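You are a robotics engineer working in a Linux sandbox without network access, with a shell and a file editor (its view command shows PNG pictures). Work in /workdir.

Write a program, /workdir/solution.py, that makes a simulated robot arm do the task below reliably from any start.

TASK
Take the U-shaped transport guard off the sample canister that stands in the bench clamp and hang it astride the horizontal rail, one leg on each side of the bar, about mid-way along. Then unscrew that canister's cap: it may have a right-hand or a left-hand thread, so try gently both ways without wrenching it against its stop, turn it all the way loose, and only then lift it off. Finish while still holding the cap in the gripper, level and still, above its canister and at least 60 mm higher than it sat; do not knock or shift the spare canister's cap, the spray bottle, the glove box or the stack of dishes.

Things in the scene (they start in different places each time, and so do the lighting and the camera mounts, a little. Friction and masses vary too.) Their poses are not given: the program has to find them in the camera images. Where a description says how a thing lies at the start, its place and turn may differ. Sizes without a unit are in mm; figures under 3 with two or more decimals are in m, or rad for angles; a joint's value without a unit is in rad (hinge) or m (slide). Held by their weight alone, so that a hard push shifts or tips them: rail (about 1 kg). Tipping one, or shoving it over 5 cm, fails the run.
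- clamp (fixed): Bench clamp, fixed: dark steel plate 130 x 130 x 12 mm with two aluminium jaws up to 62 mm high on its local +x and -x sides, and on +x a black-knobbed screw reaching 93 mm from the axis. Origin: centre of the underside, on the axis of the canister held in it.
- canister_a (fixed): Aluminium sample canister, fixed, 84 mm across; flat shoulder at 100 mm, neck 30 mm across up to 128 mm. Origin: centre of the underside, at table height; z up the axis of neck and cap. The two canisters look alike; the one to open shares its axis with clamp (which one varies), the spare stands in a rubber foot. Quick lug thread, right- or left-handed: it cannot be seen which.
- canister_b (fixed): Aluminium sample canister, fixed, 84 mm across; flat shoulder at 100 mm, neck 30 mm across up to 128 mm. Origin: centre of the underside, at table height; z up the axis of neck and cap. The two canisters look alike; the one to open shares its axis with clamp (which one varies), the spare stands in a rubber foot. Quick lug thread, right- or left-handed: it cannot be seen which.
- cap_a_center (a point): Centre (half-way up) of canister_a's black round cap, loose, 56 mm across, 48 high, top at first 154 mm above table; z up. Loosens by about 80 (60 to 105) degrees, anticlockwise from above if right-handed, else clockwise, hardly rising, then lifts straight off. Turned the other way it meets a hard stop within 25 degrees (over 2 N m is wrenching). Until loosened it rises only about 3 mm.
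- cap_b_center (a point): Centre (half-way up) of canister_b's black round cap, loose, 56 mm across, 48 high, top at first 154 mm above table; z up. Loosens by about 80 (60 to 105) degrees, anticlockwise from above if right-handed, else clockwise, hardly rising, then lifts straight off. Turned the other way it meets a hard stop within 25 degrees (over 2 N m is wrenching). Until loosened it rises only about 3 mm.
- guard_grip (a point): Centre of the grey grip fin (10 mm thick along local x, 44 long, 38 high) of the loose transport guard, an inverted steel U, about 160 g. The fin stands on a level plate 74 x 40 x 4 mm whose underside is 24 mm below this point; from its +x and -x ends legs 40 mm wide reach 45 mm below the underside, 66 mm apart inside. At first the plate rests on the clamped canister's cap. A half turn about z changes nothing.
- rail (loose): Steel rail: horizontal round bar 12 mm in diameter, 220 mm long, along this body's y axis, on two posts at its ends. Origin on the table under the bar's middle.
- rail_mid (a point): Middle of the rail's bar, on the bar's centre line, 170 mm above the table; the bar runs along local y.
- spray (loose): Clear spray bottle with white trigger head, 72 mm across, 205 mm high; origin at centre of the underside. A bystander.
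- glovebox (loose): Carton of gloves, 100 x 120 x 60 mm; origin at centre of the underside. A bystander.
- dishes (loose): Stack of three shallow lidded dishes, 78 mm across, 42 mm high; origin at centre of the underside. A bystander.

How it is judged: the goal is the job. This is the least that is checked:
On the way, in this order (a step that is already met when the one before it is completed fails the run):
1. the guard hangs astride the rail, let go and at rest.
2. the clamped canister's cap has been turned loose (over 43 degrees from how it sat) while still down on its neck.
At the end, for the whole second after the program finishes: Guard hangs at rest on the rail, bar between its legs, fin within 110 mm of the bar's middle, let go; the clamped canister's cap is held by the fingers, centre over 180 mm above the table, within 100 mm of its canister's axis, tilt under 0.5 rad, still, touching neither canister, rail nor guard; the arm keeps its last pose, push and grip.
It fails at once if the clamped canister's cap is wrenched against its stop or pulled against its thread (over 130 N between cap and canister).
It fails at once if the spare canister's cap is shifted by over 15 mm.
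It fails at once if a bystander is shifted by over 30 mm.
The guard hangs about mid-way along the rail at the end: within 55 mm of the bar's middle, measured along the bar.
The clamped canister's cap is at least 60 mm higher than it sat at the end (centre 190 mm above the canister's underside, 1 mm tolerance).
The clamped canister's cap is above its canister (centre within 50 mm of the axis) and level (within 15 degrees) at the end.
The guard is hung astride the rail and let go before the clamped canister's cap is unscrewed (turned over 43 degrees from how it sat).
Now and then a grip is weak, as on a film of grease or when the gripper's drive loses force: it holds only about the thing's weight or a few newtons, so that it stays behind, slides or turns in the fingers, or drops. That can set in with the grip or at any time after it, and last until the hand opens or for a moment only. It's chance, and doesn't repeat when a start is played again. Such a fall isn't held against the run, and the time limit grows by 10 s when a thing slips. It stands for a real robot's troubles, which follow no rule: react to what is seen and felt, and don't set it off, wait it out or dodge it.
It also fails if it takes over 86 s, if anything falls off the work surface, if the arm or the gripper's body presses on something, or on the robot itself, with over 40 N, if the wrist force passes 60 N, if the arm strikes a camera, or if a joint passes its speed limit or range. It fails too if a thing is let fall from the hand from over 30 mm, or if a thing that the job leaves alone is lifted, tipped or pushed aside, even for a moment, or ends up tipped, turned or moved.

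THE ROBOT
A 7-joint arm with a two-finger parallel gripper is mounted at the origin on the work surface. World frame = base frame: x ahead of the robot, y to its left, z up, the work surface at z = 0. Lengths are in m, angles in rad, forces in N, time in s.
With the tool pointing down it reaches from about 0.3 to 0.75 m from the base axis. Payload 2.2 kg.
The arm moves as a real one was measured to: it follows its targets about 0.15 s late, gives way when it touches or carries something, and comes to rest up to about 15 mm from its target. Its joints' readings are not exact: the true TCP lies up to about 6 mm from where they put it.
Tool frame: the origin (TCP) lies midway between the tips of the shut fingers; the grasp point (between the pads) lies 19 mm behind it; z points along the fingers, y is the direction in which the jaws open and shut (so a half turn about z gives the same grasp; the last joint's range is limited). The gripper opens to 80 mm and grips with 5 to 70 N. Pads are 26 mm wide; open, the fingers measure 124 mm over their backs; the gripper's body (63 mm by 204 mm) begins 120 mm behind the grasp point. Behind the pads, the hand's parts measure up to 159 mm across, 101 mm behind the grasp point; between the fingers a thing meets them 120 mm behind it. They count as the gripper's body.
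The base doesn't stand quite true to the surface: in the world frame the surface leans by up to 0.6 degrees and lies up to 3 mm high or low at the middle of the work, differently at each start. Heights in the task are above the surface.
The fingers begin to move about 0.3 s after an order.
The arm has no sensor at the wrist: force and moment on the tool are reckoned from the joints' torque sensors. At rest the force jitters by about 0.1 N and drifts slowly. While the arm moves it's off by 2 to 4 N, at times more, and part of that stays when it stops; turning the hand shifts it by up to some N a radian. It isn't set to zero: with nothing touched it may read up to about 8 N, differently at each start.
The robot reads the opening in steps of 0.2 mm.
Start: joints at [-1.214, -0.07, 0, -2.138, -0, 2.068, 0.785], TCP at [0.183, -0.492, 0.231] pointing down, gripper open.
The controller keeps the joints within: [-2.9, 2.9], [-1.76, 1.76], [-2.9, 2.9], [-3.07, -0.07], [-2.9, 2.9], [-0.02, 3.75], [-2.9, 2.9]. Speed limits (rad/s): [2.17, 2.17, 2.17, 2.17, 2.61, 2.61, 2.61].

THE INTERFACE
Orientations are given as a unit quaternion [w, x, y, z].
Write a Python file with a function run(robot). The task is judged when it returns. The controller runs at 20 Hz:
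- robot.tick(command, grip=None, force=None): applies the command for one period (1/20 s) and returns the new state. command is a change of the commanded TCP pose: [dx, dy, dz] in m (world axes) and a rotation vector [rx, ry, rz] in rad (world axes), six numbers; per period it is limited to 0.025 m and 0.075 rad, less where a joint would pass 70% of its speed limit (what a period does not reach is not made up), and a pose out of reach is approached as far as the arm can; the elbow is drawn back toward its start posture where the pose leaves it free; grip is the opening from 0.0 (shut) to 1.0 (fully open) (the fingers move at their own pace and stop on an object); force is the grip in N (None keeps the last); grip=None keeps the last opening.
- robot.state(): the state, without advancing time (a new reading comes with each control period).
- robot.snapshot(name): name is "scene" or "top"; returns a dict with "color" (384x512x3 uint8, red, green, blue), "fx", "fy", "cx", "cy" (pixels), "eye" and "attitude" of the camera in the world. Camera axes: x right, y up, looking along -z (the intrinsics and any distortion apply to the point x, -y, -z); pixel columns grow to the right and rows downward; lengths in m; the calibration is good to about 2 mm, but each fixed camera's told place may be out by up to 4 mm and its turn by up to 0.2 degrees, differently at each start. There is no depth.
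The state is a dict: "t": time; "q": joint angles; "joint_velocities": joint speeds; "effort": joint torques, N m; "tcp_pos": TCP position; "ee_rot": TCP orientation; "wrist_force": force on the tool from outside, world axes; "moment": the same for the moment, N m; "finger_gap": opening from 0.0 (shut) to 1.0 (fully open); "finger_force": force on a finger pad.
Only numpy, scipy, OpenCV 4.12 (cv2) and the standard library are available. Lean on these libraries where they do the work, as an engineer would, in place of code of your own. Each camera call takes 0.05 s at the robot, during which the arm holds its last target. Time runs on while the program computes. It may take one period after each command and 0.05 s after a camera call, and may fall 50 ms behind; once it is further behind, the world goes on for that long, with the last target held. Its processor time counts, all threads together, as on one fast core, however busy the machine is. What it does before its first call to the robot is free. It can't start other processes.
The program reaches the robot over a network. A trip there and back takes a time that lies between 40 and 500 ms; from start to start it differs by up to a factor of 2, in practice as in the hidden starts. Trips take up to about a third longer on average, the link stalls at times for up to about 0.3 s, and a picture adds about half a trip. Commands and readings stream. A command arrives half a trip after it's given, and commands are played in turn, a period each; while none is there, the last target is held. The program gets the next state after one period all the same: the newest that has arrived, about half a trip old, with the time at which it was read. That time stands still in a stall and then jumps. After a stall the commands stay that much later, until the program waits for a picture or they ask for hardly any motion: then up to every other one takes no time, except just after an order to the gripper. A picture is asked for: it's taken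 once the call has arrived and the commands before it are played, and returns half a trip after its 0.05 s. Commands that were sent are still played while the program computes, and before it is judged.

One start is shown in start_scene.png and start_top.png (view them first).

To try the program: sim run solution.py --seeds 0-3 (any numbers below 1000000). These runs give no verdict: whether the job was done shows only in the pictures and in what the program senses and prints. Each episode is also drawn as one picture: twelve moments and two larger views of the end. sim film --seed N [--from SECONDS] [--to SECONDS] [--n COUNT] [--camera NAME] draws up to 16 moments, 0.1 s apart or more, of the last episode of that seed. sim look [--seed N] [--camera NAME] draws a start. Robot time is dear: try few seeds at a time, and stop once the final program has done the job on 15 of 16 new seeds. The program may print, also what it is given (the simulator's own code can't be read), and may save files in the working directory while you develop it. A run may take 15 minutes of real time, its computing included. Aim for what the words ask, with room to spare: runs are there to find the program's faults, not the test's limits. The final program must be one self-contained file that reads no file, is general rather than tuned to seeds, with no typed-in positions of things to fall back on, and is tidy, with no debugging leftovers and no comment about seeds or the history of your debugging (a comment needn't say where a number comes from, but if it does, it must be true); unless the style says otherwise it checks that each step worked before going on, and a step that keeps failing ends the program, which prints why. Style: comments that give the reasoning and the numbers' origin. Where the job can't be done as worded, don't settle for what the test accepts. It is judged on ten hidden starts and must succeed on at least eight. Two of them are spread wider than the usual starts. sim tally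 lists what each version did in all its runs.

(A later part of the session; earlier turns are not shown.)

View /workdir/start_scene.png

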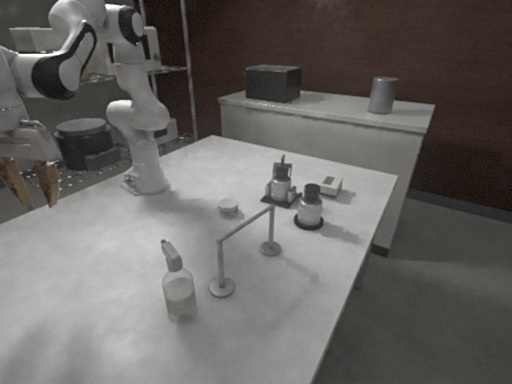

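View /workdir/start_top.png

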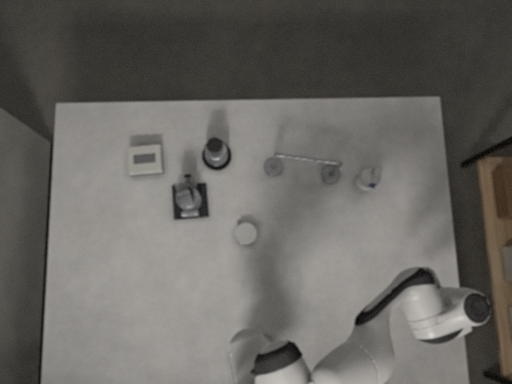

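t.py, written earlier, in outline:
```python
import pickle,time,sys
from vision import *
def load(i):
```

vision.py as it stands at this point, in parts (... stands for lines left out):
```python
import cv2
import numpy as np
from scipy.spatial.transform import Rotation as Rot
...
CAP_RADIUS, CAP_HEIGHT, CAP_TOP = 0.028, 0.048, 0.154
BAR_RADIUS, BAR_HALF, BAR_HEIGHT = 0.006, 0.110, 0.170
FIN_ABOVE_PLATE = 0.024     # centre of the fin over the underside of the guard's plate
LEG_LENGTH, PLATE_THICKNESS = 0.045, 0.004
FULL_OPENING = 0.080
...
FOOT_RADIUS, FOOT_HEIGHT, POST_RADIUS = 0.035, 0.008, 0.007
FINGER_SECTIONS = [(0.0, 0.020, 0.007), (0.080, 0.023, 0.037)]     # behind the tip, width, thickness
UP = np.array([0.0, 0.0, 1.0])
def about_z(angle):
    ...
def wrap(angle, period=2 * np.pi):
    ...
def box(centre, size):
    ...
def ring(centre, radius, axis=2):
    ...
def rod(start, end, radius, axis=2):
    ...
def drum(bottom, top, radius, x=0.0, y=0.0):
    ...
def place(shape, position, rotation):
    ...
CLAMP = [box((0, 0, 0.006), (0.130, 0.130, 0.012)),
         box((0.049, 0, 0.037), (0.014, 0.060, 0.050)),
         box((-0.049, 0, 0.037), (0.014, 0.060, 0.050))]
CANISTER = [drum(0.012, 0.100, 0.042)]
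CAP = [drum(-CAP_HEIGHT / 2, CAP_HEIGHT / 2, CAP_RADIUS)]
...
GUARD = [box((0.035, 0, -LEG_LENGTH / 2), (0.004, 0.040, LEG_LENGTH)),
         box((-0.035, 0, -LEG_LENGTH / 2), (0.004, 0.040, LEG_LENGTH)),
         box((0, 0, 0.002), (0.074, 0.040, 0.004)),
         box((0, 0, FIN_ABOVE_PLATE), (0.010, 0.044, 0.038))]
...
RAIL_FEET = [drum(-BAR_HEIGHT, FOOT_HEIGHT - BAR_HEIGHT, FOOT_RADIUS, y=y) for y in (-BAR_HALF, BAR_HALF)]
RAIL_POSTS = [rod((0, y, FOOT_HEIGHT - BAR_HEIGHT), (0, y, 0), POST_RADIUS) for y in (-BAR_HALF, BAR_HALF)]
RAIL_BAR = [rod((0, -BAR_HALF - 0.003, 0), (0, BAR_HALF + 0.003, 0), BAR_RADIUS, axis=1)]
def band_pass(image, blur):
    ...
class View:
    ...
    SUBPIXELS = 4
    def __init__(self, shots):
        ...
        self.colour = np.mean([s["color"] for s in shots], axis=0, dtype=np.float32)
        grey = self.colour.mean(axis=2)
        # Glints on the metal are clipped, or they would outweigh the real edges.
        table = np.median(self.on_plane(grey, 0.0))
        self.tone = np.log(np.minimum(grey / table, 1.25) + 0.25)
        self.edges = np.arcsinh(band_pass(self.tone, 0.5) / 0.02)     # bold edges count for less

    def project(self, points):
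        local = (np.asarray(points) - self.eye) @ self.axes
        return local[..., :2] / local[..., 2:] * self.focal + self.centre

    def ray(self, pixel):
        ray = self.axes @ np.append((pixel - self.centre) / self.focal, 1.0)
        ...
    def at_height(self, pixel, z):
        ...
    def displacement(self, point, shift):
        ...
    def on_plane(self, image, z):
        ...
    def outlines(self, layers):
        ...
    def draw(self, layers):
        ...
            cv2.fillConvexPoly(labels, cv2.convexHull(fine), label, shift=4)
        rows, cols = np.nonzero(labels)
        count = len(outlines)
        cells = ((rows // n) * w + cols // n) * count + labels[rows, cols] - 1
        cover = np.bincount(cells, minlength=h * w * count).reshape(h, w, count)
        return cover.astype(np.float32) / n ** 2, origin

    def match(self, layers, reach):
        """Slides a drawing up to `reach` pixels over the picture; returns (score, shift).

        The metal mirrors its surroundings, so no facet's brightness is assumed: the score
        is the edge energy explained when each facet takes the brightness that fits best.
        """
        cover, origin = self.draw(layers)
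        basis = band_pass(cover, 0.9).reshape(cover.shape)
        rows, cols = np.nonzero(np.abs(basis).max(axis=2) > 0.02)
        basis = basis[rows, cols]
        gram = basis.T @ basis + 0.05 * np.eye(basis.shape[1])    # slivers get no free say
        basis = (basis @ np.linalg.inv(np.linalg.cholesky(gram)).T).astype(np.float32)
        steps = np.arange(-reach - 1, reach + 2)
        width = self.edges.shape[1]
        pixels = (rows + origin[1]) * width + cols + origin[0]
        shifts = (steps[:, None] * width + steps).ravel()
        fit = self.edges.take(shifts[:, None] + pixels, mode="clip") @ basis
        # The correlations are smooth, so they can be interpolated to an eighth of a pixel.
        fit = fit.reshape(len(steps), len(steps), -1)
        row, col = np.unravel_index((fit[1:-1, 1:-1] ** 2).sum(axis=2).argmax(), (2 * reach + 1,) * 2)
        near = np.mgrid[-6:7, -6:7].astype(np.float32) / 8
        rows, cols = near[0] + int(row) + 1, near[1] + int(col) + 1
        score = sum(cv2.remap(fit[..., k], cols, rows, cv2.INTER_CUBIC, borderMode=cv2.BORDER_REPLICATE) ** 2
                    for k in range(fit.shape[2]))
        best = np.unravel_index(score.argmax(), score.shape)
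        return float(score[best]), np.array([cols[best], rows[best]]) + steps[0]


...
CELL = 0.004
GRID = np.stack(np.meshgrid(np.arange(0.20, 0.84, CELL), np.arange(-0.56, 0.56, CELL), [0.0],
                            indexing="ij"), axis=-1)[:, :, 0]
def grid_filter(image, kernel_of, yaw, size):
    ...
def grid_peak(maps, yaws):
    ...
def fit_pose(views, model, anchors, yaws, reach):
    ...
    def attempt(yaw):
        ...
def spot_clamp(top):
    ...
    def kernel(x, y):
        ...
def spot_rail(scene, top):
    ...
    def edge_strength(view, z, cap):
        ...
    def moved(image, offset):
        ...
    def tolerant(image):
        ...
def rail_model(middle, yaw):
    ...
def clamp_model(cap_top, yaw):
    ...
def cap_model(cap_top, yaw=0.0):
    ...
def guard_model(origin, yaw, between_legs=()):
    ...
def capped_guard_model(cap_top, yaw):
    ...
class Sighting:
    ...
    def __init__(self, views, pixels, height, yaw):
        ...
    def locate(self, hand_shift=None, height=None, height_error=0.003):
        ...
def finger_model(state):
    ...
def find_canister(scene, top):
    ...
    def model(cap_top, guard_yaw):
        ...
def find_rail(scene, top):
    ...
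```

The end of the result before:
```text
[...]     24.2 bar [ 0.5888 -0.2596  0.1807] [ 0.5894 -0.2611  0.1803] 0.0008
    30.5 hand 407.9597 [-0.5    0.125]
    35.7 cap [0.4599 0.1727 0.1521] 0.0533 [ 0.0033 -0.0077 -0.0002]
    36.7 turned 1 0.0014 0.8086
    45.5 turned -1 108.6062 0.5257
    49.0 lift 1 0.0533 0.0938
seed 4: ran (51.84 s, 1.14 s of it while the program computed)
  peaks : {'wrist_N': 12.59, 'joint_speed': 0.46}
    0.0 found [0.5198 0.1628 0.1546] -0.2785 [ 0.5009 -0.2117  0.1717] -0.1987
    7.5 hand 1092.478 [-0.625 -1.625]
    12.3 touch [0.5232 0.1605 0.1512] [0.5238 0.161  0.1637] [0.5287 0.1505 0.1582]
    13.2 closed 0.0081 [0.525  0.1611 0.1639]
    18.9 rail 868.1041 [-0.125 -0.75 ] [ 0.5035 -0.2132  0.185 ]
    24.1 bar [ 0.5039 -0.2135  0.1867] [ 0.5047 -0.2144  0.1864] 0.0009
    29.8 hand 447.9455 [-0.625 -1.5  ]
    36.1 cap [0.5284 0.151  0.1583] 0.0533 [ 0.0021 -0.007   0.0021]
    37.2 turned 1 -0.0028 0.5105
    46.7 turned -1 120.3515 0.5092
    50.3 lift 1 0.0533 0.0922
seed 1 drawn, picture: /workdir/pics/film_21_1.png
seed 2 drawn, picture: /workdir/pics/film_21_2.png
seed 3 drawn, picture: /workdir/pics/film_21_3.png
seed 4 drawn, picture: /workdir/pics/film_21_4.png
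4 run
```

```bash
cd /workdir; cat > sh.py <<'E'
from t import *
import vision
rows=[]
for sd in sys.argv[1:]:
    L,S=pickle.load(open(f'runs/s{sd}.pkl','rb')); T=[]
    for n,d,s in S[4:]:
        if n=='top': continue
        v=View([d]); m=[finger_model(s)]; sc,sh=v.match(m,6)
        T.append(overlay(v,[place(m[0],v.displacement(s['tcp_pos'],sh),Rot.identity())],v.project(s['tcp_pos']),80,4))
    rows.append(T)
n=max(map(len,rows)); cv2.imwrite('a.png',np.vstack([np.hstack(T+[T[0]*0]*(n-len(T))) for T in rows]))
E
python3 sh.py 1 2 3 4
cat > tl.py <<'E'
import pickle,sys,numpy as np
L,S=pickle.load(open(f'runs/s{sys.argv[1]}.pkl','rb')); a,b,st=map(float,sys.argv[2:5]); p0=L[0]['tcp_pos']
f=lambda v,fm:' '.join(fm%x for x in v)
for l in [l for l in L if a<=l['t']<=b][::int(st)]:
    print('%5.2f'%l['t'],f(l['tcp_pos']*1e3,'%6.1f'),'|',f((p0+l['c'][:3]-l['tcp_pos'])*1e3,'%5.1f'),'| c %.1f q7 %.1f e %.2f|'%(np.degrees(l['c'][5]),np.degrees(l['q'][6]),l['effort'][6]),f(l['wrist_force'],'%5.1f'),'| %.1f %.1f'%(l['finger_gap']*80,l['finger_force']))
E
python3 tl.py 1 36 39.5 2; python3 tl.py 1 46.5 50.5 2; echo; python3 tl.py 3 34.5 37.5 2
```

View /workdir/a.png

```text
36.00  485.5 -265.9  122.9 |   3.1  -0.5   0.2 | c 110.2 q7 -24.1 e -0.06|  -1.6   4.0   0.8 | 69.1 0.0
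36.10  485.5 -265.9  122.9 |   3.1  -0.6   0.2 | c 110.2 q7 -24.1 e -0.05|  -1.6   4.0   0.7 | 59.4 0.0
36.19  485.6 -265.8  122.9 |   3.0  -0.6   0.2 | c 110.2 q7 -24.1 e -0.03|  -2.2   4.1   1.2 | 53.3 20.0
36.29  485.6 -265.8  122.9 |   3.1  -0.6   0.2 | c 110.2 q7 -24.1 e -0.05|  -2.2   4.2   1.0 | 53.3 20.0
36.39  485.5 -265.8  122.9 |   3.1  -0.6   0.3 | c 110.2 q7 -24.1 e -0.05|  -2.2   4.2   1.2 | 53.3 20.0
36.62  485.6 -265.8  122.9 |   3.0  -0.6   0.3 | c 110.9 q7 -24.1 e -0.03|  -2.3   4.1   1.3 | 53.3 20.0
36.72  485.6 -265.8  122.9 |   3.1  -0.6   0.3 | c 112.3 q7 -24.1 e -0.19|  -2.4   4.0   1.4 | 53.3 20.0
36.83  485.6 -265.7  122.9 |   3.0  -0.7   0.3 | c 113.8 q7 -24.7 e -0.21|  -1.8   3.7   0.9 | 53.3 20.0
36.92  485.6 -265.7  122.9 |   3.0  -0.8   0.3 | c 115.2 q7 -25.7 e -0.22|  -1.9   2.8   1.2 | 53.3 20.0
37.02  485.6 -265.7  122.9 |   3.0  -0.7   0.3 | c 116.6 q7 -27.1 e -0.22|  -1.4   2.9   1.4 | 53.3 20.0
37.12  485.6 -265.7  122.9 |   3.0  -0.7   0.3 | c 118.1 q7 -28.4 e -0.21|  -1.3   3.2   1.4 | 53.3 20.0
37.22  485.6 -265.7  122.8 |   3.0  -0.7   0.3 | c 119.5 q7 -29.7 e -0.20|  -1.4   3.3   0.9 | 53.3 20.0
37.33  485.6 -265.6  122.8 |   3.0  -0.8   0.3 | c 120.9 q7 -31.2 e -0.20|  -1.1   3.5   1.0 | 53.3 20.0
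37.42  485.7 -265.5  122.8 |   2.9  -0.9   0.3 | c 122.4 q7 -32.7 e -0.17|  -0.9   4.1   0.3 | 53.3 20.0
37.52  485.7 -265.5  122.8 |   2.9  -0.9   0.3 | c 123.8 q7 -34.0 e -0.17|  -0.7   4.2   0.9 | 53.3 20.0
37.62  485.8 -265.4  122.8 |   2.8  -1.1   0.3 | c 125.2 q7 -35.4 e -0.16|  -1.0   4.2   0.4 | 53.3 20.0
37.73  485.7 -265.6  122.8 |   2.9  -0.8   0.3 | c 126.7 q7 -36.9 e -0.19|  -1.3   4.5   0.9 | 53.3 20.0
37.81  485.6 -265.6  122.8 |   3.0  -0.8   0.3 | c 128.1 q7 -38.0 e -0.39|  -1.5   4.4   0.8 | 53.3 20.0
37.92  485.7 -265.6  122.8 |   2.9  -0.8   0.3 | c 129.5 q7 -39.1 e -0.58|  -1.3   5.3   0.4 | 53.3 20.0
38.02  485.6 -265.6  122.8 |   3.0  -0.8   0.3 | c 123.7 q7 -40.1 e -0.79|  -1.3   5.3   0.3 | 53.3 20.0
38.12  485.6 -265.7  122.8 |   3.0  -0.7   0.3 | c 122.3 q7 -40.3 e 0.41|  -0.7   6.5   0.5 | 53.3 20.0
38.23  485.6 -265.6  122.8 |   3.0  -0.8   0.3 | c 122.3 q7 -39.2 e 0.55|  -0.4   6.0   0.1 | 53.3 20.0
38.32  485.6 -265.7  122.8 |   3.0  -0.8   0.3 | c 122.3 q7 -38.5 e 0.63|   0.2   5.4   0.1 | 53.3 20.0
38.42  485.6 -265.7  122.8 |   3.0  -0.8   0.3 | c 122.3 q7 -38.2 e 0.64|   0.4   4.8  -0.0 | 53.3 20.0
38.52  485.6 -265.7  122.8 |   3.0  -0.7   0.3 | c 120.9 q7 -38.2 e 0.68|   0.3   4.9   0.0 | 53.3 20.0
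38.62  485.6 -265.7  122.8 |   3.0  -0.7   0.3 | c 119.4 q7 -38.0 e 0.75|   0.4   4.9  -0.0 | 53.3 20.0
38.73  485.6 -265.7  122.8 |   3.0  -0.8   0.3 | c 118.0 q7 -37.1 e 0.80|   0.7   4.7   0.4 | 53.3 20.0
38.83  485.6 -265.7  122.8 |   3.0  -0.7   0.3 | c 116.6 q7 -35.9 e 0.82|   0.8   4.9  -0.0 | 53.3 20.0
38.92  485.7 -265.7  122.9 |   2.9  -0.7   0.3 | c 115.1 q7 -34.7 e 0.77|   0.9   4.4  -0.2 | 53.3 20.0
38.92  485.7 -265.7  122.9 |   2.9  -0.7   0.3 | c 114.4 q7 -34.7 e 0.77|   0.9   4.4  -0.2 | 53.3 20.0
38.92  485.7 -265.7  122.9 |   2.9  -0.7   0.3 | c 114.4 q7 -34.7 e 0.77|   0.9   4.4  -0.2 | 53.3 20.0
39.22  485.7 -265.7  122.8 |   2.9  -0.7   0.3 | c 114.4 q7 -31.5 e 0.79|   0.8   5.1   0.4 | 53.3 20.0
39.33  485.7 -265.7  122.8 |   2.9  -0.7   0.3 | c 113.0 q7 -31.2 e 0.89|   1.0   5.3   0.3 | 53.3 20.0
39.42  485.7 -265.7  122.8 |   2.9  -0.7   0.3 | c 111.6 q7 -30.8 e 0.82|   0.5   5.0   0.2 | 53.3 20.0
46.52  486.1 -265.3  123.1 |   2.6  -1.1   0.0 | c 12.0 q7 67.9 e 0.39|  -1.6  -0.8   2.5 | 53.3 20.0
46.62  486.1 -265.3  123.1 |   2.5  -1.1   0.0 | c 10.6 q7 69.0 e 0.40|  -1.9  -1.5   2.2 | 53.3 20.0
46.73  486.1 -265.3  123.1 |   2.5  -1.1   0.0 | c 9.2 q7 70.3 e 0.47|  -1.2  -1.2   2.3 | 53.3 20.0
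46.83  486.0 -265.4  123.1 |   2.6  -1.0   0.0 | c 7.7 q7 71.7 e 0.48|  -1.2  -1.0   2.6 | 53.3 20.0
46.92  486.0 -265.5  123.1 |   2.7  -0.9   0.0 | c 6.3 q7 73.1 e 0.55|  -1.4  -0.2   3.2 | 53.3 20.0
47.02  485.9 -265.6  123.1 |   2.7  -0.8   0.0 | c 4.9 q7 74.5 e 0.54|  -2.2  -0.5   4.1 | 53.3 20.0
47.12  485.8 -265.8  123.1 |   2.8  -0.7   0.0 | c 3.4 q7 75.9 e 0.55|  -3.0   0.1   4.5 | 53.3 20.0
47.23  485.8 -265.8  123.1 |   2.8  -0.6   0.0 | c 2.0 q7 77.3 e 0.52|  -3.8  -0.1   3.9 | 53.3 20.0
47.33  485.7 -265.9  123.1 |   2.9  -0.6   0.0 | c 0.6 q7 78.7 e 0.48|  -4.4   0.0   3.5 | 53.3 20.0
47.42  485.7 -265.8  123.1 |   2.9  -0.6   0.0 | c -0.9 q7 80.0 e 0.48|  -4.5  -0.7   4.0 | 53.3 20.0
47.52  485.7 -265.8  123.1 |   2.9  -0.6  -0.0 | c -2.3 q7 81.5 e 0.47|  -4.4  -0.8   4.4 | 53.3 20.0
47.62  485.7 -265.7  123.1 |   2.9  -0.7  -0.0 | c -3.7 q7 83.0 e 0.50|  -3.9  -1.0   4.5 | 53.3 20.0
47.72  485.7 -265.7  123.1 |   2.9  -0.7   0.0 | c -5.2 q7 84.3 e 0.55|  -3.2  -0.8   4.7 | 53.3 20.0
47.83  485.8 -265.6  123.1 |   2.8  -0.8   0.0 | c -6.6 q7 85.9 e 0.57|  -2.8  -0.9   4.9 | 53.3 20.0
47.92  485.9 -265.6  123.1 |   2.8  -0.9  -0.0 | c -8.0 q7 87.4 e 0.61|  -2.0  -0.4   4.7 | 53.3 20.0
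48.02  485.9 -265.5  123.1 |   2.7  -1.0   0.0 | c -9.5 q7 88.7 e 0.61|  -1.6  -0.1   4.8 | 53.3 20.0
48.12  485.9 -265.4  123.1 |   2.7  -1.0  -0.0 | c -10.9 q7 90.1 e 0.63|  -0.9  -0.6   4.6 | 53.3 20.0
48.22  485.9 -265.5  123.1 |   2.7  -0.9  -0.0 | c -12.3 q7 91.5 e 0.76|  -0.5  -0.9   4.2 | 53.3 20.0
48.33  485.9 -265.4  123.1 |   2.7  -1.0   0.0 | c -13.8 q7 92.8 e 0.95|  -0.5  -1.1   3.9 | 53.3 20.0
48.42  485.9 -265.4  123.1 |   2.7  -1.0  -0.0 | c -15.2 q7 93.8 e 1.20|  -0.4  -1.3   3.6 | 53.3 20.0
48.52  485.9 -265.4  123.1 |   2.7  -1.0  -0.0 | c -8.3 q7 94.8 e 1.44|  -0.0  -1.8   3.3 | 53.3 20.0
48.62  485.9 -265.4  123.1 |   2.7  -1.0   0.0 | c -6.9 q7 95.7 e 1.57|  -1.1  -1.6   2.9 | 53.3 20.0
48.73  485.9 -265.3  123.1 |   2.7  -1.1  -0.0 | c -6.9 q7 95.6 e 0.20|  -1.6  -1.7   3.1 | 53.3 20.0
48.82  485.9 -265.3  123.1 |   2.7  -1.1   0.0 | c -6.9 q7 94.6 e 0.06|  -1.5  -1.4   3.2 | 53.3 20.0
48.92  486.0 -265.3  123.1 |   2.6  -1.1   0.0 | c -6.9 q7 94.0 e -0.06|  -1.4  -1.5   3.7 | 53.3 20.0
49.02  485.9 -265.4  123.1 |   2.7  -1.1  -0.0 | c -6.9 q7 93.8 e -0.09|  -1.4  -1.8   3.8 | 53.3 20.0
49.33  486.0 -265.3  123.1 |   2.7  -1.1   0.2 | c -6.7 q7 93.8 e -0.11|  -1.3  -1.7   3.9 | 53.3 20.0
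49.44  485.9 -265.3  123.1 |   2.7  -1.1   1.0 | c -6.5 q7 93.8 e -0.12|  -1.3  -1.7   3.9 | 53.3 20.0
49.54  485.9 -265.4  123.1 |   2.7  -1.1   2.2 | c -6.4 q7 93.7 e -0.12|  -1.2  -1.8   3.9 | 53.3 20.0
49.64  485.9 -265.3  123.1 |   2.7  -1.1   3.9 | c -6.2 q7 93.6 e -0.13|  -1.2  -1.7   4.0 | 53.3 20.0
49.73  486.0 -265.3  123.2 |   2.6  -1.1   6.0 | c -6.1 q7 93.5 e -0.15|  -1.1  -2.2   2.9 | 53.3 20.0
49.83  486.0 -265.4  123.2 |   2.6  -1.1   8.6 | c -6.0 q7 93.5 e -0.13|  -0.8  -2.6   1.3 | 53.3 20.0
49.94  486.0 -265.4  123.3 |   2.6  -1.1  11.5 | c -5.9 q7 93.4 e -0.20|  -0.6  -2.7  -0.7 | 53.3 20.0
50.03  486.1 -265.4  123.5 |   2.5  -1.1  14.7 | c -5.8 q7 93.4 e -0.20|  -0.8  -2.6  -2.7 | 53.3 20.0
50.14  486.3 -265.5  124.3 |   2.3  -0.9  17.7 | c -5.8 q7 93.4 e -0.24|  -2.6  -1.9  -2.4 | 53.3 20.0
50.23  486.2 -265.5  126.2 |   2.2  -0.9  19.8 | c -5.8 q7 93.4 e -0.21|  -2.2  -2.2  -2.7 | 53.3 20.0
50.33  486.3 -265.5  130.0 |   2.1  -0.8  20.3 | c -5.7 q7 93.4 e -0.32|  -3.0  -1.3  -2.8 | 53.3 20.0
50.44  486.6 -265.7  135.8 |   1.8  -0.6  19.1 | c -5.7 q7 93.4 e -0.35|  -1.4  -1.7  -0.9 | 53.3 20.0

34.51  459.2  172.3  131.6 |   5.4   0.1 -12.9 | c 112.1 q7 22.0 e 0.53|   0.4   1.1   0.1 | 80.1 0.0
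34.61  459.8  172.6  126.5 |   4.8  -0.2  -7.9 | c 112.1 q7 22.0 e 0.55|   0.2   0.9  -0.4 | 80.1 0.0
34.71  460.1  172.8  121.7 |   4.5  -0.4  -3.0 | c 112.1 q7 22.1 e 0.48|   0.3  -0.0  -0.4 | 80.1 0.0
34.81  460.5  173.0  118.9 |   4.1  -0.6  -0.2 | c 112.1 q7 22.1 e 0.49|   0.8   0.6   0.1 | 80.1 0.0
34.91  460.7  173.1  118.6 |   3.8  -0.7  -0.1 | c 112.1 q7 22.1 e 0.49|   0.6   0.2   0.5 | 80.1 0.0
35.00  460.9  173.2  118.6 |   3.7  -0.8  -0.1 | c 112.1 q7 22.1 e 0.50|   0.5   0.1   0.2 | 80.1 0.0
35.11  460.9  173.2  118.6 |   3.7  -0.8  -0.1 | c 112.1 q7 22.1 e 0.48|   0.5   0.2   0.1 | 80.1 0.0
35.21  460.9  173.2  118.7 |   3.6  -0.8  -0.2 | c 112.1 q7 22.1 e 0.49|   0.5   0.1   0.1 | 80.1 0.0
35.30  460.9  173.2  118.6 |   3.6  -0.8  -0.2 | c 112.1 q7 22.1 e 0.49|   0.4   0.1   0.1 | 76.6 0.0
35.40  460.5  174.2  118.6 |   4.1  -1.8  -0.1 | c 112.1 q7 22.1 e 0.62|  -7.6   4.3   5.7 | 67.7 4.8
35.51  458.5  179.5  118.7 |   6.1  -7.1  -0.3 | c 112.1 q7 22.4 e 0.54|  -8.3   4.0   5.7 | 57.0 4.5
35.60  457.6  180.8  118.8 |   6.9  -8.4  -0.4 | c 112.1 q7 22.6 e 0.44|  -6.1   5.0   3.9 | 53.3 20.0
35.70  457.6  180.8  118.8 |   6.9  -8.4  -0.3 | c 112.1 q7 22.6 e 0.48|  -5.9   3.9   4.6 | 53.3 20.0
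35.96  457.6  180.8  118.8 |   6.9  -8.4  -0.3 | c 113.6 q7 22.6 e 0.46|  -5.9   3.9   4.6 | 53.3 20.0
36.07  457.6  180.8  118.8 |   6.9  -8.4  -0.3 | c 115.0 q7 22.6 e 0.00|  -5.7   3.6   4.6 | 53.3 20.0
36.17  457.6  180.9  118.8 |   6.9  -8.5  -0.3 | c 112.1 q7 22.6 e -0.60|  -5.5   3.0   4.5 | 53.3 20.0
36.27  457.6  180.8  118.8 |   6.9  -8.5  -0.3 | c 109.3 q7 22.3 e -0.16|  -5.9   3.4   4.4 | 53.3 20.0
36.36  457.6  180.8  118.8 |   6.9  -8.4  -0.3 | c 109.3 q7 22.8 e 0.67|  -6.9   4.6   5.0 | 53.3 20.0
36.46  457.6  180.8  118.8 |   6.9  -8.4  -0.3 | c 109.3 q7 24.3 e 0.53|  -7.5   4.6   5.8 | 53.3 20.0
36.57  457.6  180.8  118.8 |   7.0  -8.5  -0.3 | c 109.3 q7 25.0 e 0.54|  -7.3   4.4   5.8 | 53.3 20.0
36.66  457.6  180.9  118.8 |   7.0  -8.5  -0.3 | c 109.3 q7 25.2 e 0.61|  -7.5   4.3   6.1 | 53.3 20.0
36.77  457.6  180.9  118.8 |   7.0  -8.5  -0.3 | c 108.6 q7 25.3 e 0.58|  -7.4   4.3   6.0 | 53.3 20.0
36.86  457.6  180.9  118.8 |   7.0  -8.5  -0.3 | c 107.1 q7 25.3 e 0.64|  -7.5   4.3   5.9 | 53.3 20.0
36.95  457.6  180.9  118.8 |   7.0  -8.5  -0.3 | c 105.7 q7 25.8 e 0.61|  -7.5   4.2   6.3 | 53.3 20.0
36.95  457.6  180.9  118.8 |   7.0  -8.5  -0.3 | c 105.0 q7 25.8 e 0.61|  -7.5   4.2   6.3 | 53.3 20.0
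37.17  457.5  180.9  118.8 |   7.0  -8.5  -0.4 | c 105.0 q7 28.2 e 0.54|  -6.2   4.6   6.4 | 53.3 20.0
37.27  457.5  180.9  118.8 |   7.0  -8.5  -0.4 | c 103.6 q7 28.7 e 0.61|  -6.7   4.6   6.9 | 53.3 20.0
37.37  457.5  180.9  118.8 |   7.1  -8.5  -0.4 | c 102.1 q7 29.2 e 0.56|  -6.6   4.5   7.1 | 53.3 20.0
37.47  457.5  180.9  118.8 |   7.1  -8.5  -0.4 | c 100.7 q7 29.5 e 0.62|  -6.4   4.7   7.0 | 53.3 20.0
```

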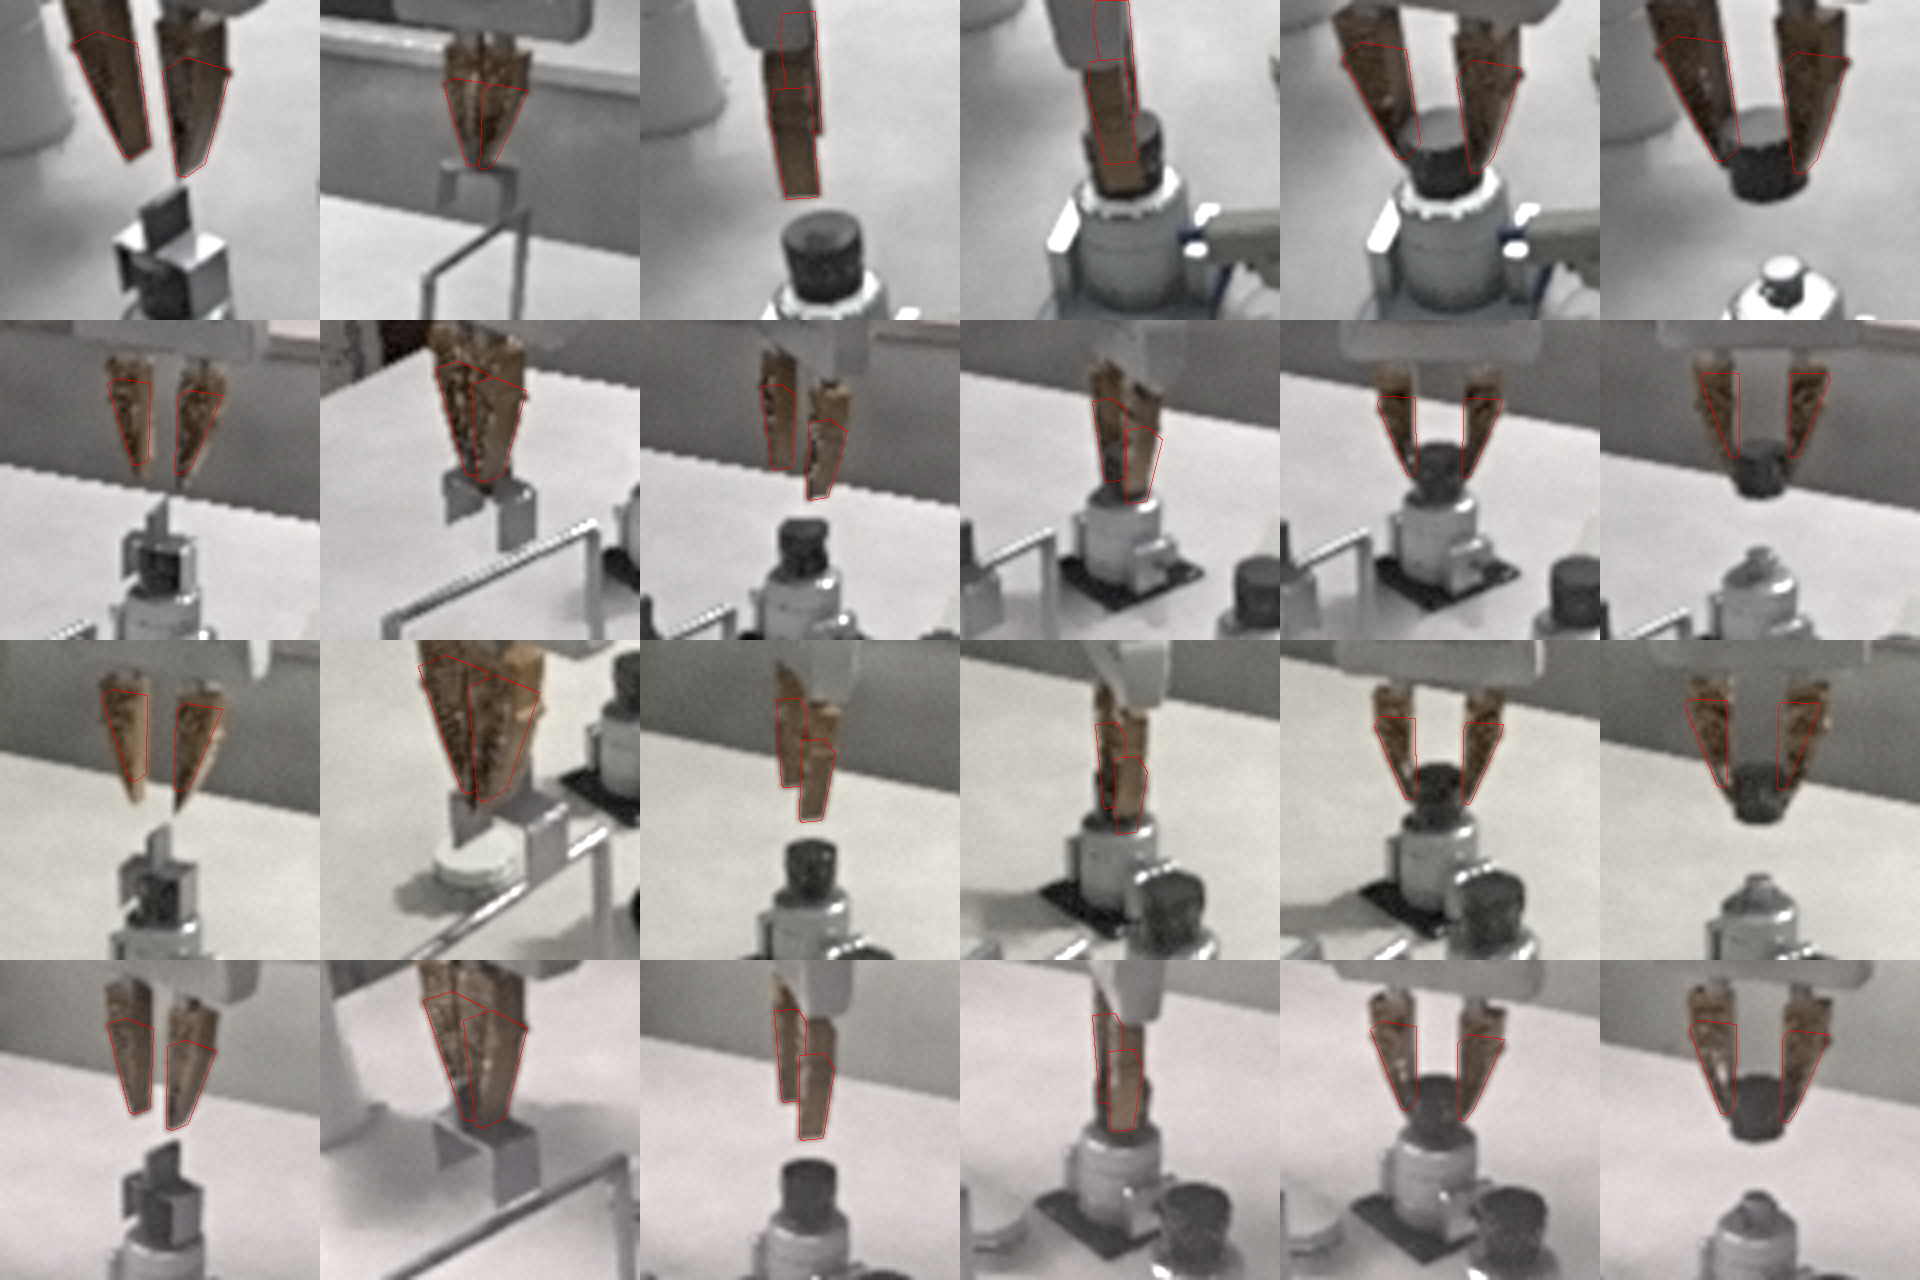

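```bash
cd /workdir; cat > t5.py <<'E'
import pickle,sys,numpy as np,cv2
rows=[]
for sd in sys.argv[1:]:
    L,S=pickle.load(open(f'runs/s{sd}.pkl','rb')); im=np.full((300,1800,3),255,np.uint8); T=L[-1]['t']
    for k in(-1,0,1): cv2.line(im,(0,150-k*80),(1800,150-k*80),(200,200,200))
    for k in range(0,int(T),5): cv2.line(im,(int(k/T*1800),0),(int(k/T*1800),300),(220,220,220))
    for f,c in((lambda l:l['effort'][6],(0,0,255)),(lambda l:l['moment'][2],(255,0,0)),(lambda l:l['joint_velocities'][6]*2,(0,160,0)),(lambda l:l['finger_gap']-1.8,(0,0,0)),(lambda l:l['wrist_force'][2]/10,(200,0,200))):
        cv2.polylines(im,[np.int32([(l['t']/T*1800,150-80*f(l)) for l in L])],False,c)
    cv2.putText(im,sd,(5,20),0,.7,0); rows.append(im)
cv2.imwrite('b.png',np.vstack(rows))
E
python3 t5.py 1 2 3 4
cat > t6.py <<'E'
from t import *
def wedge(s,secs,split):
    g=s['finger_gap']*.04; out=[]
    for side in(-1,1):
        P=np.array([(x*w/2,side*(g+y*t),-z) for z,w,t in secs for x in(-1,1) for y in(0,1)])
        sg=np.array([(z,x,y) for z in(-1,1) for x in(-1,1) for y in(-1,1)])
        out.append([P[sg[:,a]==q] for a in range(3) for q in(-1,1) if (a,q)!=(0,1)] if split else [P])
    return [place(out,s['tcp_pos'],Rot.from_quat(s['ee_rot'],scalar_first=True))]
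D=[]
for sd in (1,2,3,4):
    L,S=pickle.load(open(f'runs/s{sd}.pkl','rb'))
    D+=[(View([S[k][1]]),S[k][2]) for k in(4,6)]
L,S=pickle.load(open('exp0.pkl','rb')); D+=[(View([S[k][1]]),S[k][2]) for k in(0,10)]
T=[]
for name,fn,k in(('norm',lambda c:(c[...,0]-c[...,2])/(c.sum(2)+30),.004),('lin',lambda c:(c[...,0]-c[...,2])/255,.004),('lin',lambda c:(c[...,0]-c[...,2])/255,.02),('blue',lambda c:np.log(c[...,2]+30),.02)):
  for split in(0,1):
    o=[];R=[]
    for v,s in D:
        v.edges=np.arcsinh(band_pass(fn(v.colour),.5)/k); m=wedge(s,FINGER_SECTIONS,split); sh=v.match(m,6)[1]; o.append(sh)
        R.append(overlay(v,[place(m[0],v.displacement(s['tcp_pos'],sh),Rot.identity())],v.project(s['tcp_pos']+.02*UP),48,4))
    print(name,k,split,' | '.join('%5.2f %5.2f'%tuple(x) for x in o)); 
    if k!=.02 or name=='blue': T.append(np.hstack(R))
cv2.imwrite('a.png',np.vstack(T))
E
python3 t6.py
```

View /workdir/b.png

View /workdir/a.png

```text
norm 0.004 0  0.75 -0.88 |  0.88 -0.88 | -0.25 -4.12 | -0.12 -1.25 | -0.50 -5.62 | -0.38 -0.62 | -0.62 -2.38 | -0.62 -2.25 |  0.12 -2.62 | -0.12 -2.62
norm 0.004 1  0.62 -1.50 |  1.25 -1.12 |  0.25 -1.88 | -0.12 -1.12 |  0.12 -1.62 | -0.50 -0.12 | -0.62 -2.38 | -0.88 -1.75 | -0.25 -2.38 | -0.38 -2.38
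lin 0.004 0  0.62 -0.38 |  1.00 -0.50 |  0.25 -1.38 |  0.38 -0.50 |  0.00 -0.50 | -0.38 -5.88 | -0.88 -2.00 | -0.62 -1.38 |  0.12 -2.62 |  0.12 -1.75
lin 0.004 1  0.50 -0.50 |  1.25 -0.62 |  0.25 -1.75 | -0.25 -1.25 | -0.25 -0.50 | -0.75 -0.62 | -1.00 -2.38 | -0.88 -1.62 | -0.38 -2.50 | -0.50 -2.25
lin 0.02 0  0.50 -0.50 |  1.00 -0.62 |  0.25 -1.50 |  0.38 -0.62 |  0.00 -0.50 | -0.38 -5.75 | -0.88 -2.25 | -0.62 -1.38 |  0.12 -2.75 |  0.12 -2.12
lin 0.02 1  0.50 -0.50 |  1.25 -0.75 |  0.25 -1.88 | -0.25 -1.25 | -0.25 -1.50 | -0.62 -6.75 | -1.00 -2.50 | -0.88 -1.62 | -0.38 -2.62 | -0.50 -2.38
blue 0.02 0  0.88 -0.25 |  1.00 -0.38 | -0.50 -4.25 | -0.25 -0.62 | -0.25 -5.50 | -0.50  0.12 | -0.62 -1.75 | -0.62 -1.62 |  0.00 -2.12 | -0.12 -2.12
blue 0.02 1  0.75 -0.38 |  1.25 -0.25 |  0.12 -1.88 | -0.25 -0.38 | -0.12 -0.50 | -0.50  0.38 | -0.62 -1.50 | -1.00 -1.00 |  0.00 -2.00 | -0.12 -2.00
```

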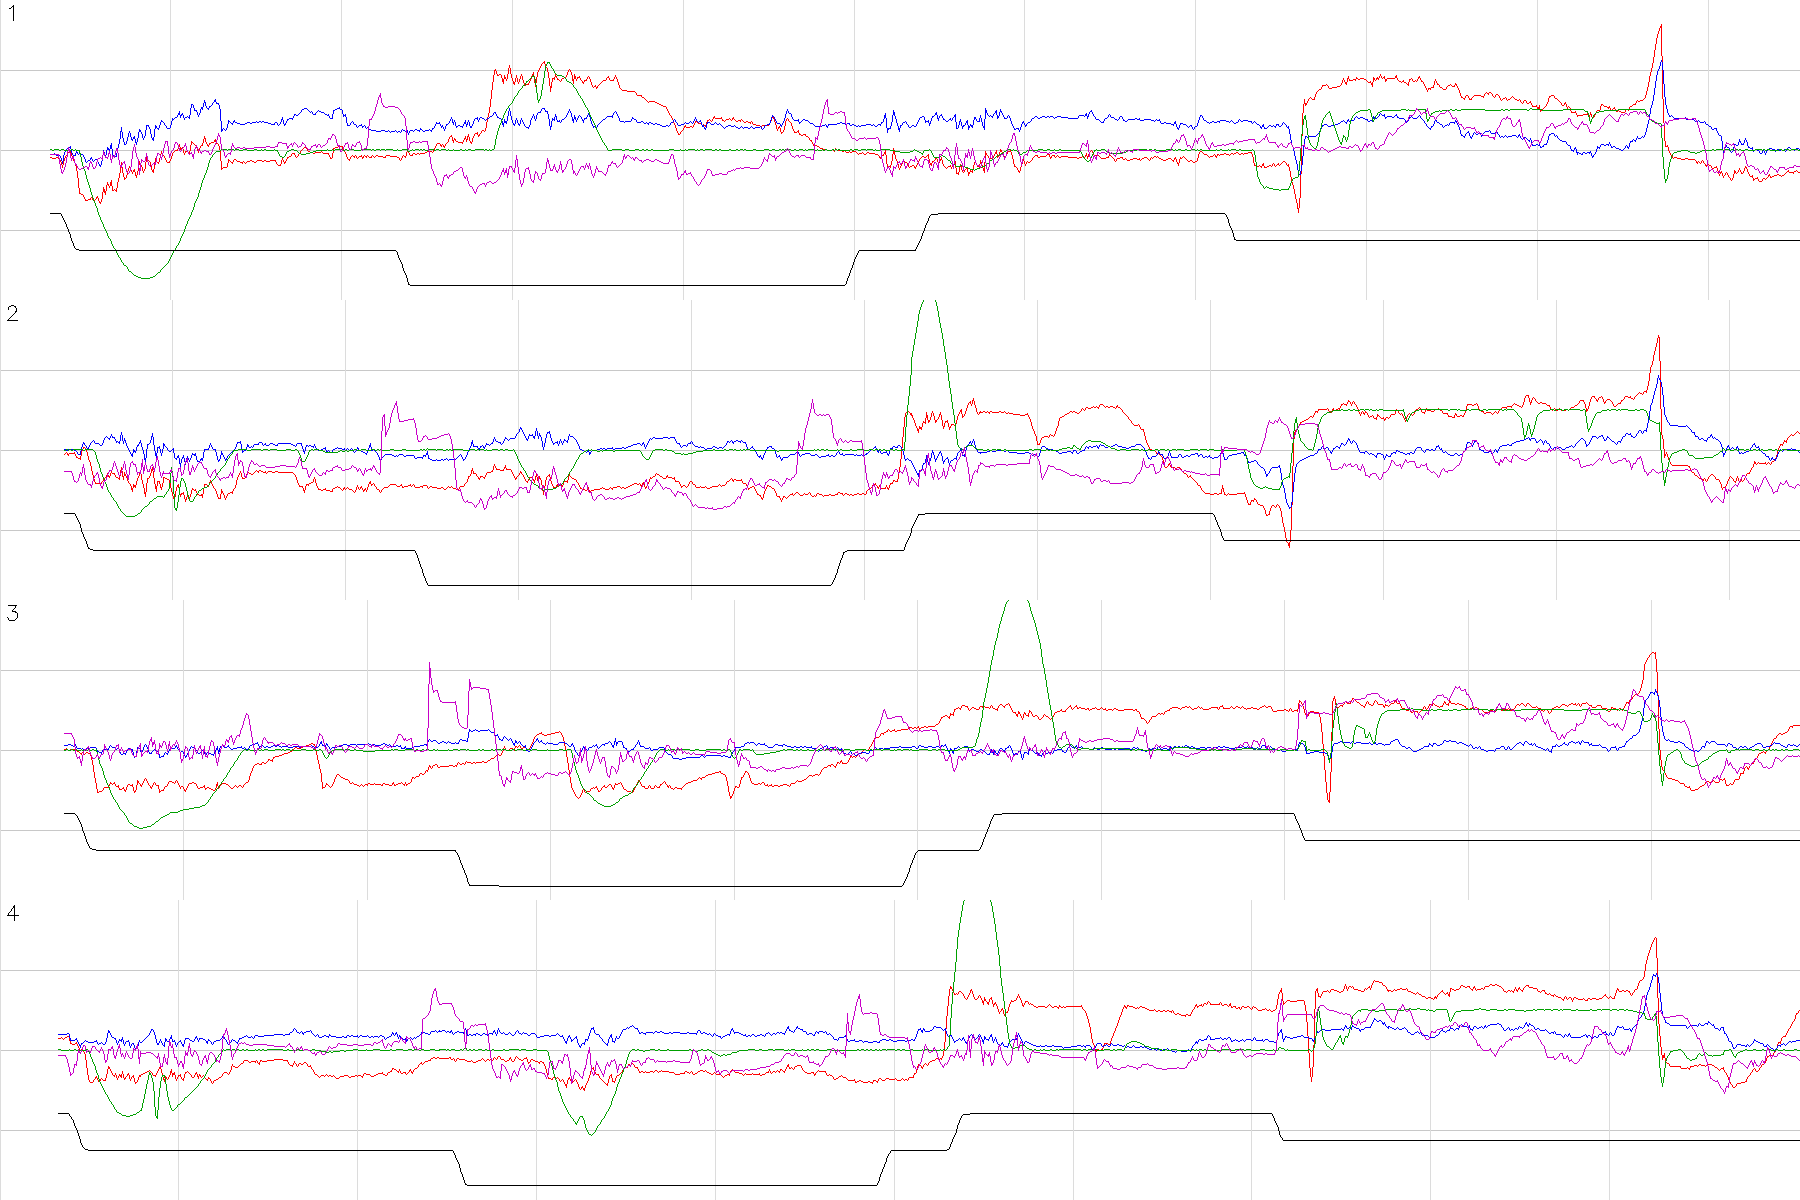

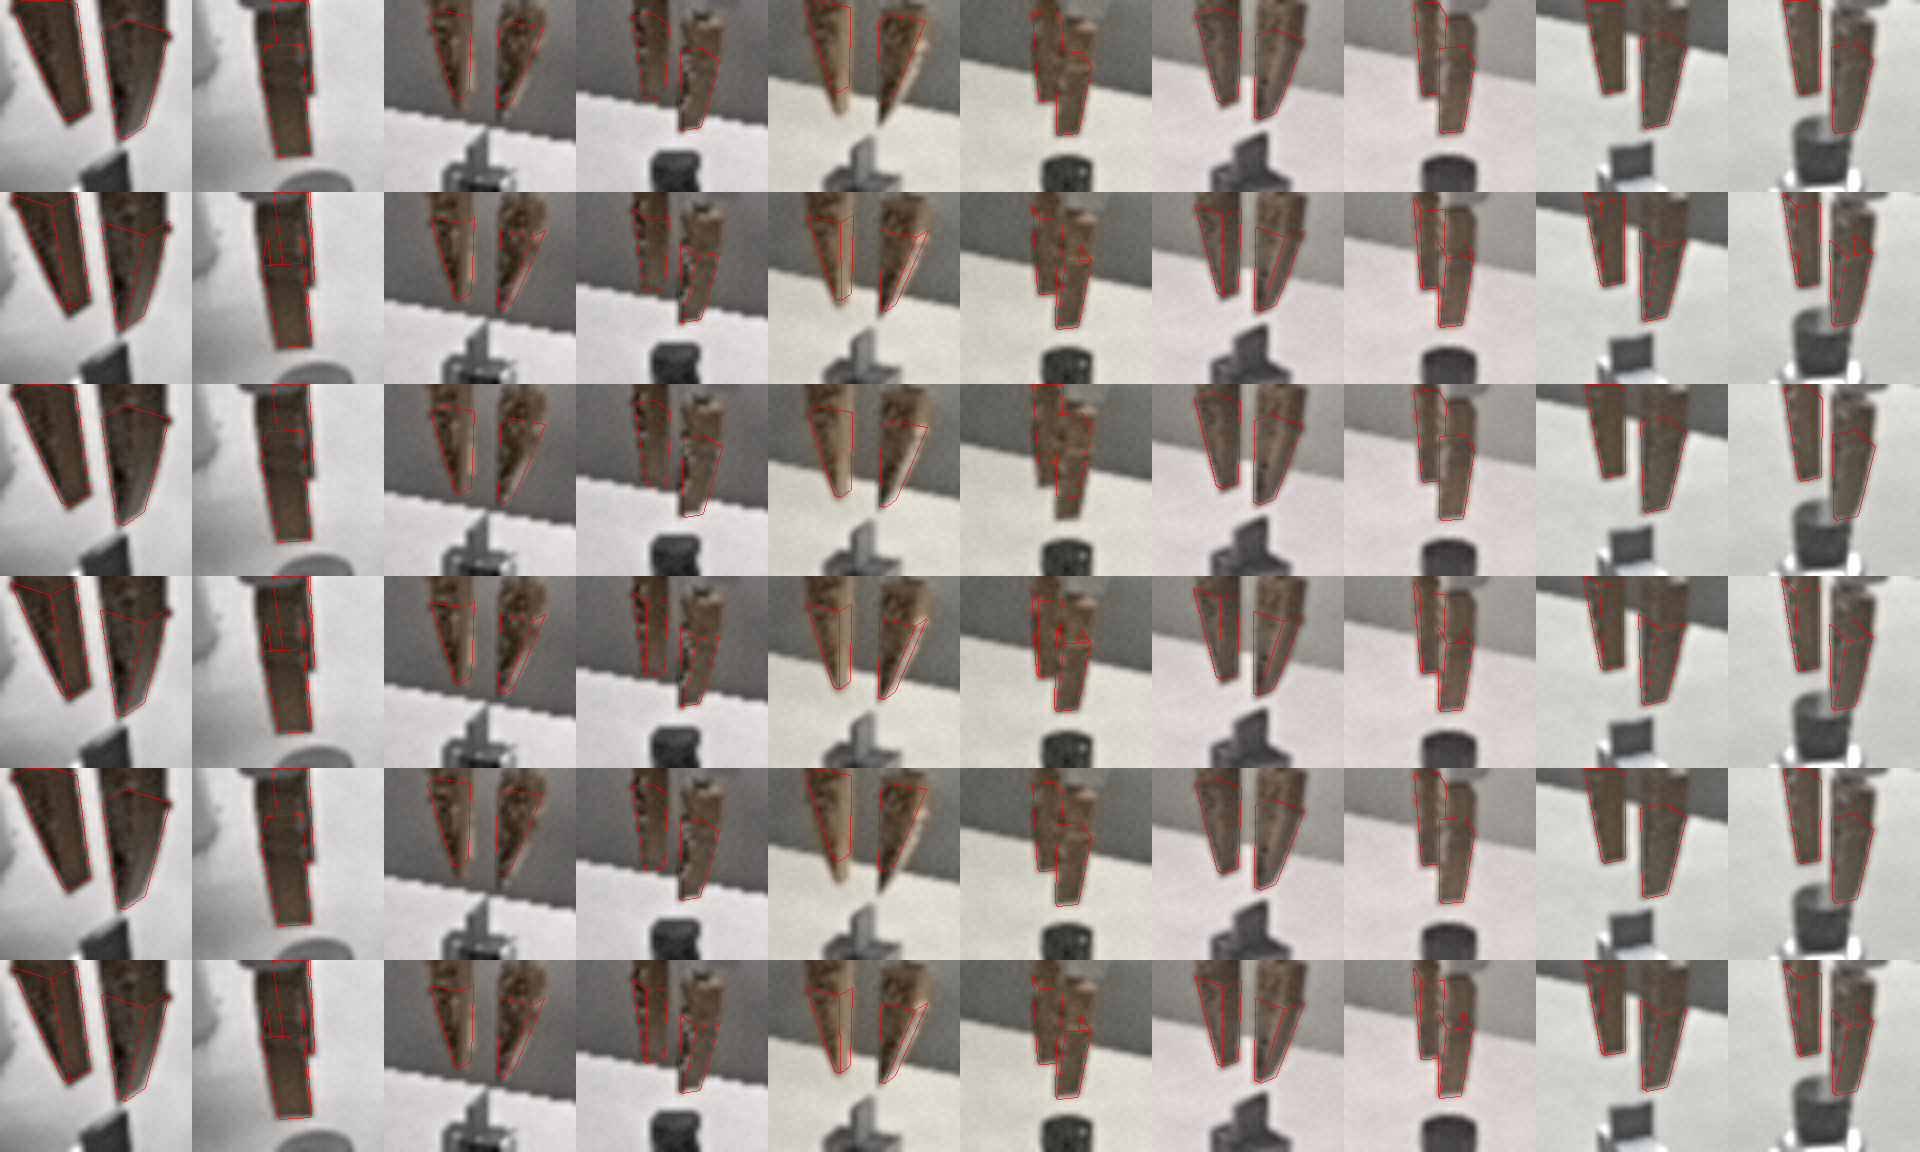

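```bash
cd /workdir; python3 - <<'E'
s=open('vision.py').read()
s=s.replace("def match(self, layers, reach):","def match(self, layers, reach, channels=None):")
s=s.replace('''        fit = self.edges.take(shifts[:, None] + pixels, mode="clip") @ basis
''','''        fit = np.hstack([edges.take(shifts[:, None] + pixels, mode="clip") @ basis
                         for edges in channels or [self.edges]])
''')
s=s.replace('''    def project(self''','''    def brown_edges(self):
        """Edges in the colour of the brown fingers; nearly all else on the table is grey."""
        brown = (self.colour[..., 0] - self.colour[..., 2]) / (self.colour.sum(axis=2) + 30)
        return np.arcsinh(band_pass(brown, 0.5) / 0.004)

    def project(self''')
open('vision.py','w').write(s)
E
cat > t7.py <<'E'
from t import *
from scipy.optimize import minimize
exec(open('t6.py').read().split("T=[]")[0])
for v,s in D: v.ch=[v.edges,v.brown_edges()]
def mk(s,p): return wedge(s,[(0,p[0]*1e-3,p[1]*1e-3),(.08,p[2]*1e-3,p[3]*1e-3)],1)
f=lambda p:-sum(np.log(v.match(mk(s,p),3,v.ch)[0]) for v,s in D)
r=minimize(f,[20,7,23,37],method='Nelder-Mead',options=dict(initial_simplex=np.array([20,7,23,37])+np.vstack([np.zeros(4),-3*np.eye(4)]),maxfev=200,xatol=.1)); print(r.x,r.fun,f([20,7,23,37]))
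R=[]
for v,s in D:
    m=mk(s,r.x); sc,sh=v.match(m,6,v.ch); print(round(sc),sh,v.match(m,6)[1],v.match(m,6,v.ch[1:])[1])
    R.append(overlay(v,[place(m[0],v.displacement(s['tcp_pos'],sh),Rot.identity())],v.project(s['tcp_pos']+.02*UP),48,4))
H=[]
for sd in(1,2,3,4):
    L,S=pickle.load(open(f'runs/s{sd}.pkl','rb')); V=[View([S[k][1]]) for k in(0,2)]; r=find_rail(*V)
    for k in(6,7):
        v=View([S[k][1]]); H.append(cv2.resize(cv2.getRectSubPix(S[k][1]['color'],(60,60),tuple(v.project(r.position))),(240,240),interpolation=cv2.INTER_CUBIC)[...,::-1])
cv2.imwrite('a.png',np.vstack([np.hstack(R),np.hstack(H)]))
E
python3 t7.py
```

View /workdir/a.png

```text
[23.10683737  6.04033296 19.09546372 38.37351217] -71.03458399789159 -70.51940477479947
2759 [ 0.875 -0.375] [ 0.875 -0.25 ] [ 0.625 -1.375]
1437 [ 0.75 -0.25] [0.75  0.125] [ 1.125 -0.625]
939 [ 0.25 -1.75] [ 0.125 -1.625] [ 0.375 -1.75 ]
744 [-0.25 -0.5 ] [-0.25  -0.375] [-0.125 -1.   ]
990 [ 0.  -1.5] [-0.125 -0.625] [ 0.   -1.75]
757 [-0.5   0.25] [-0.375  0.375] [-0.375 -0.25 ]
1413 [-0.625 -1.625] [-0.625 -1.5  ] [-0.625 -2.375]
925 [-1.125 -1.25 ] [-1.125 -1.   ] [-1.125 -1.625]
1644 [ 0.   -2.25] [ 0.    -2.125] [-0.125 -2.5  ]
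1589 [-0.25  -2.125] [-0.125 -2.   ] [-0.375 -2.375]
```

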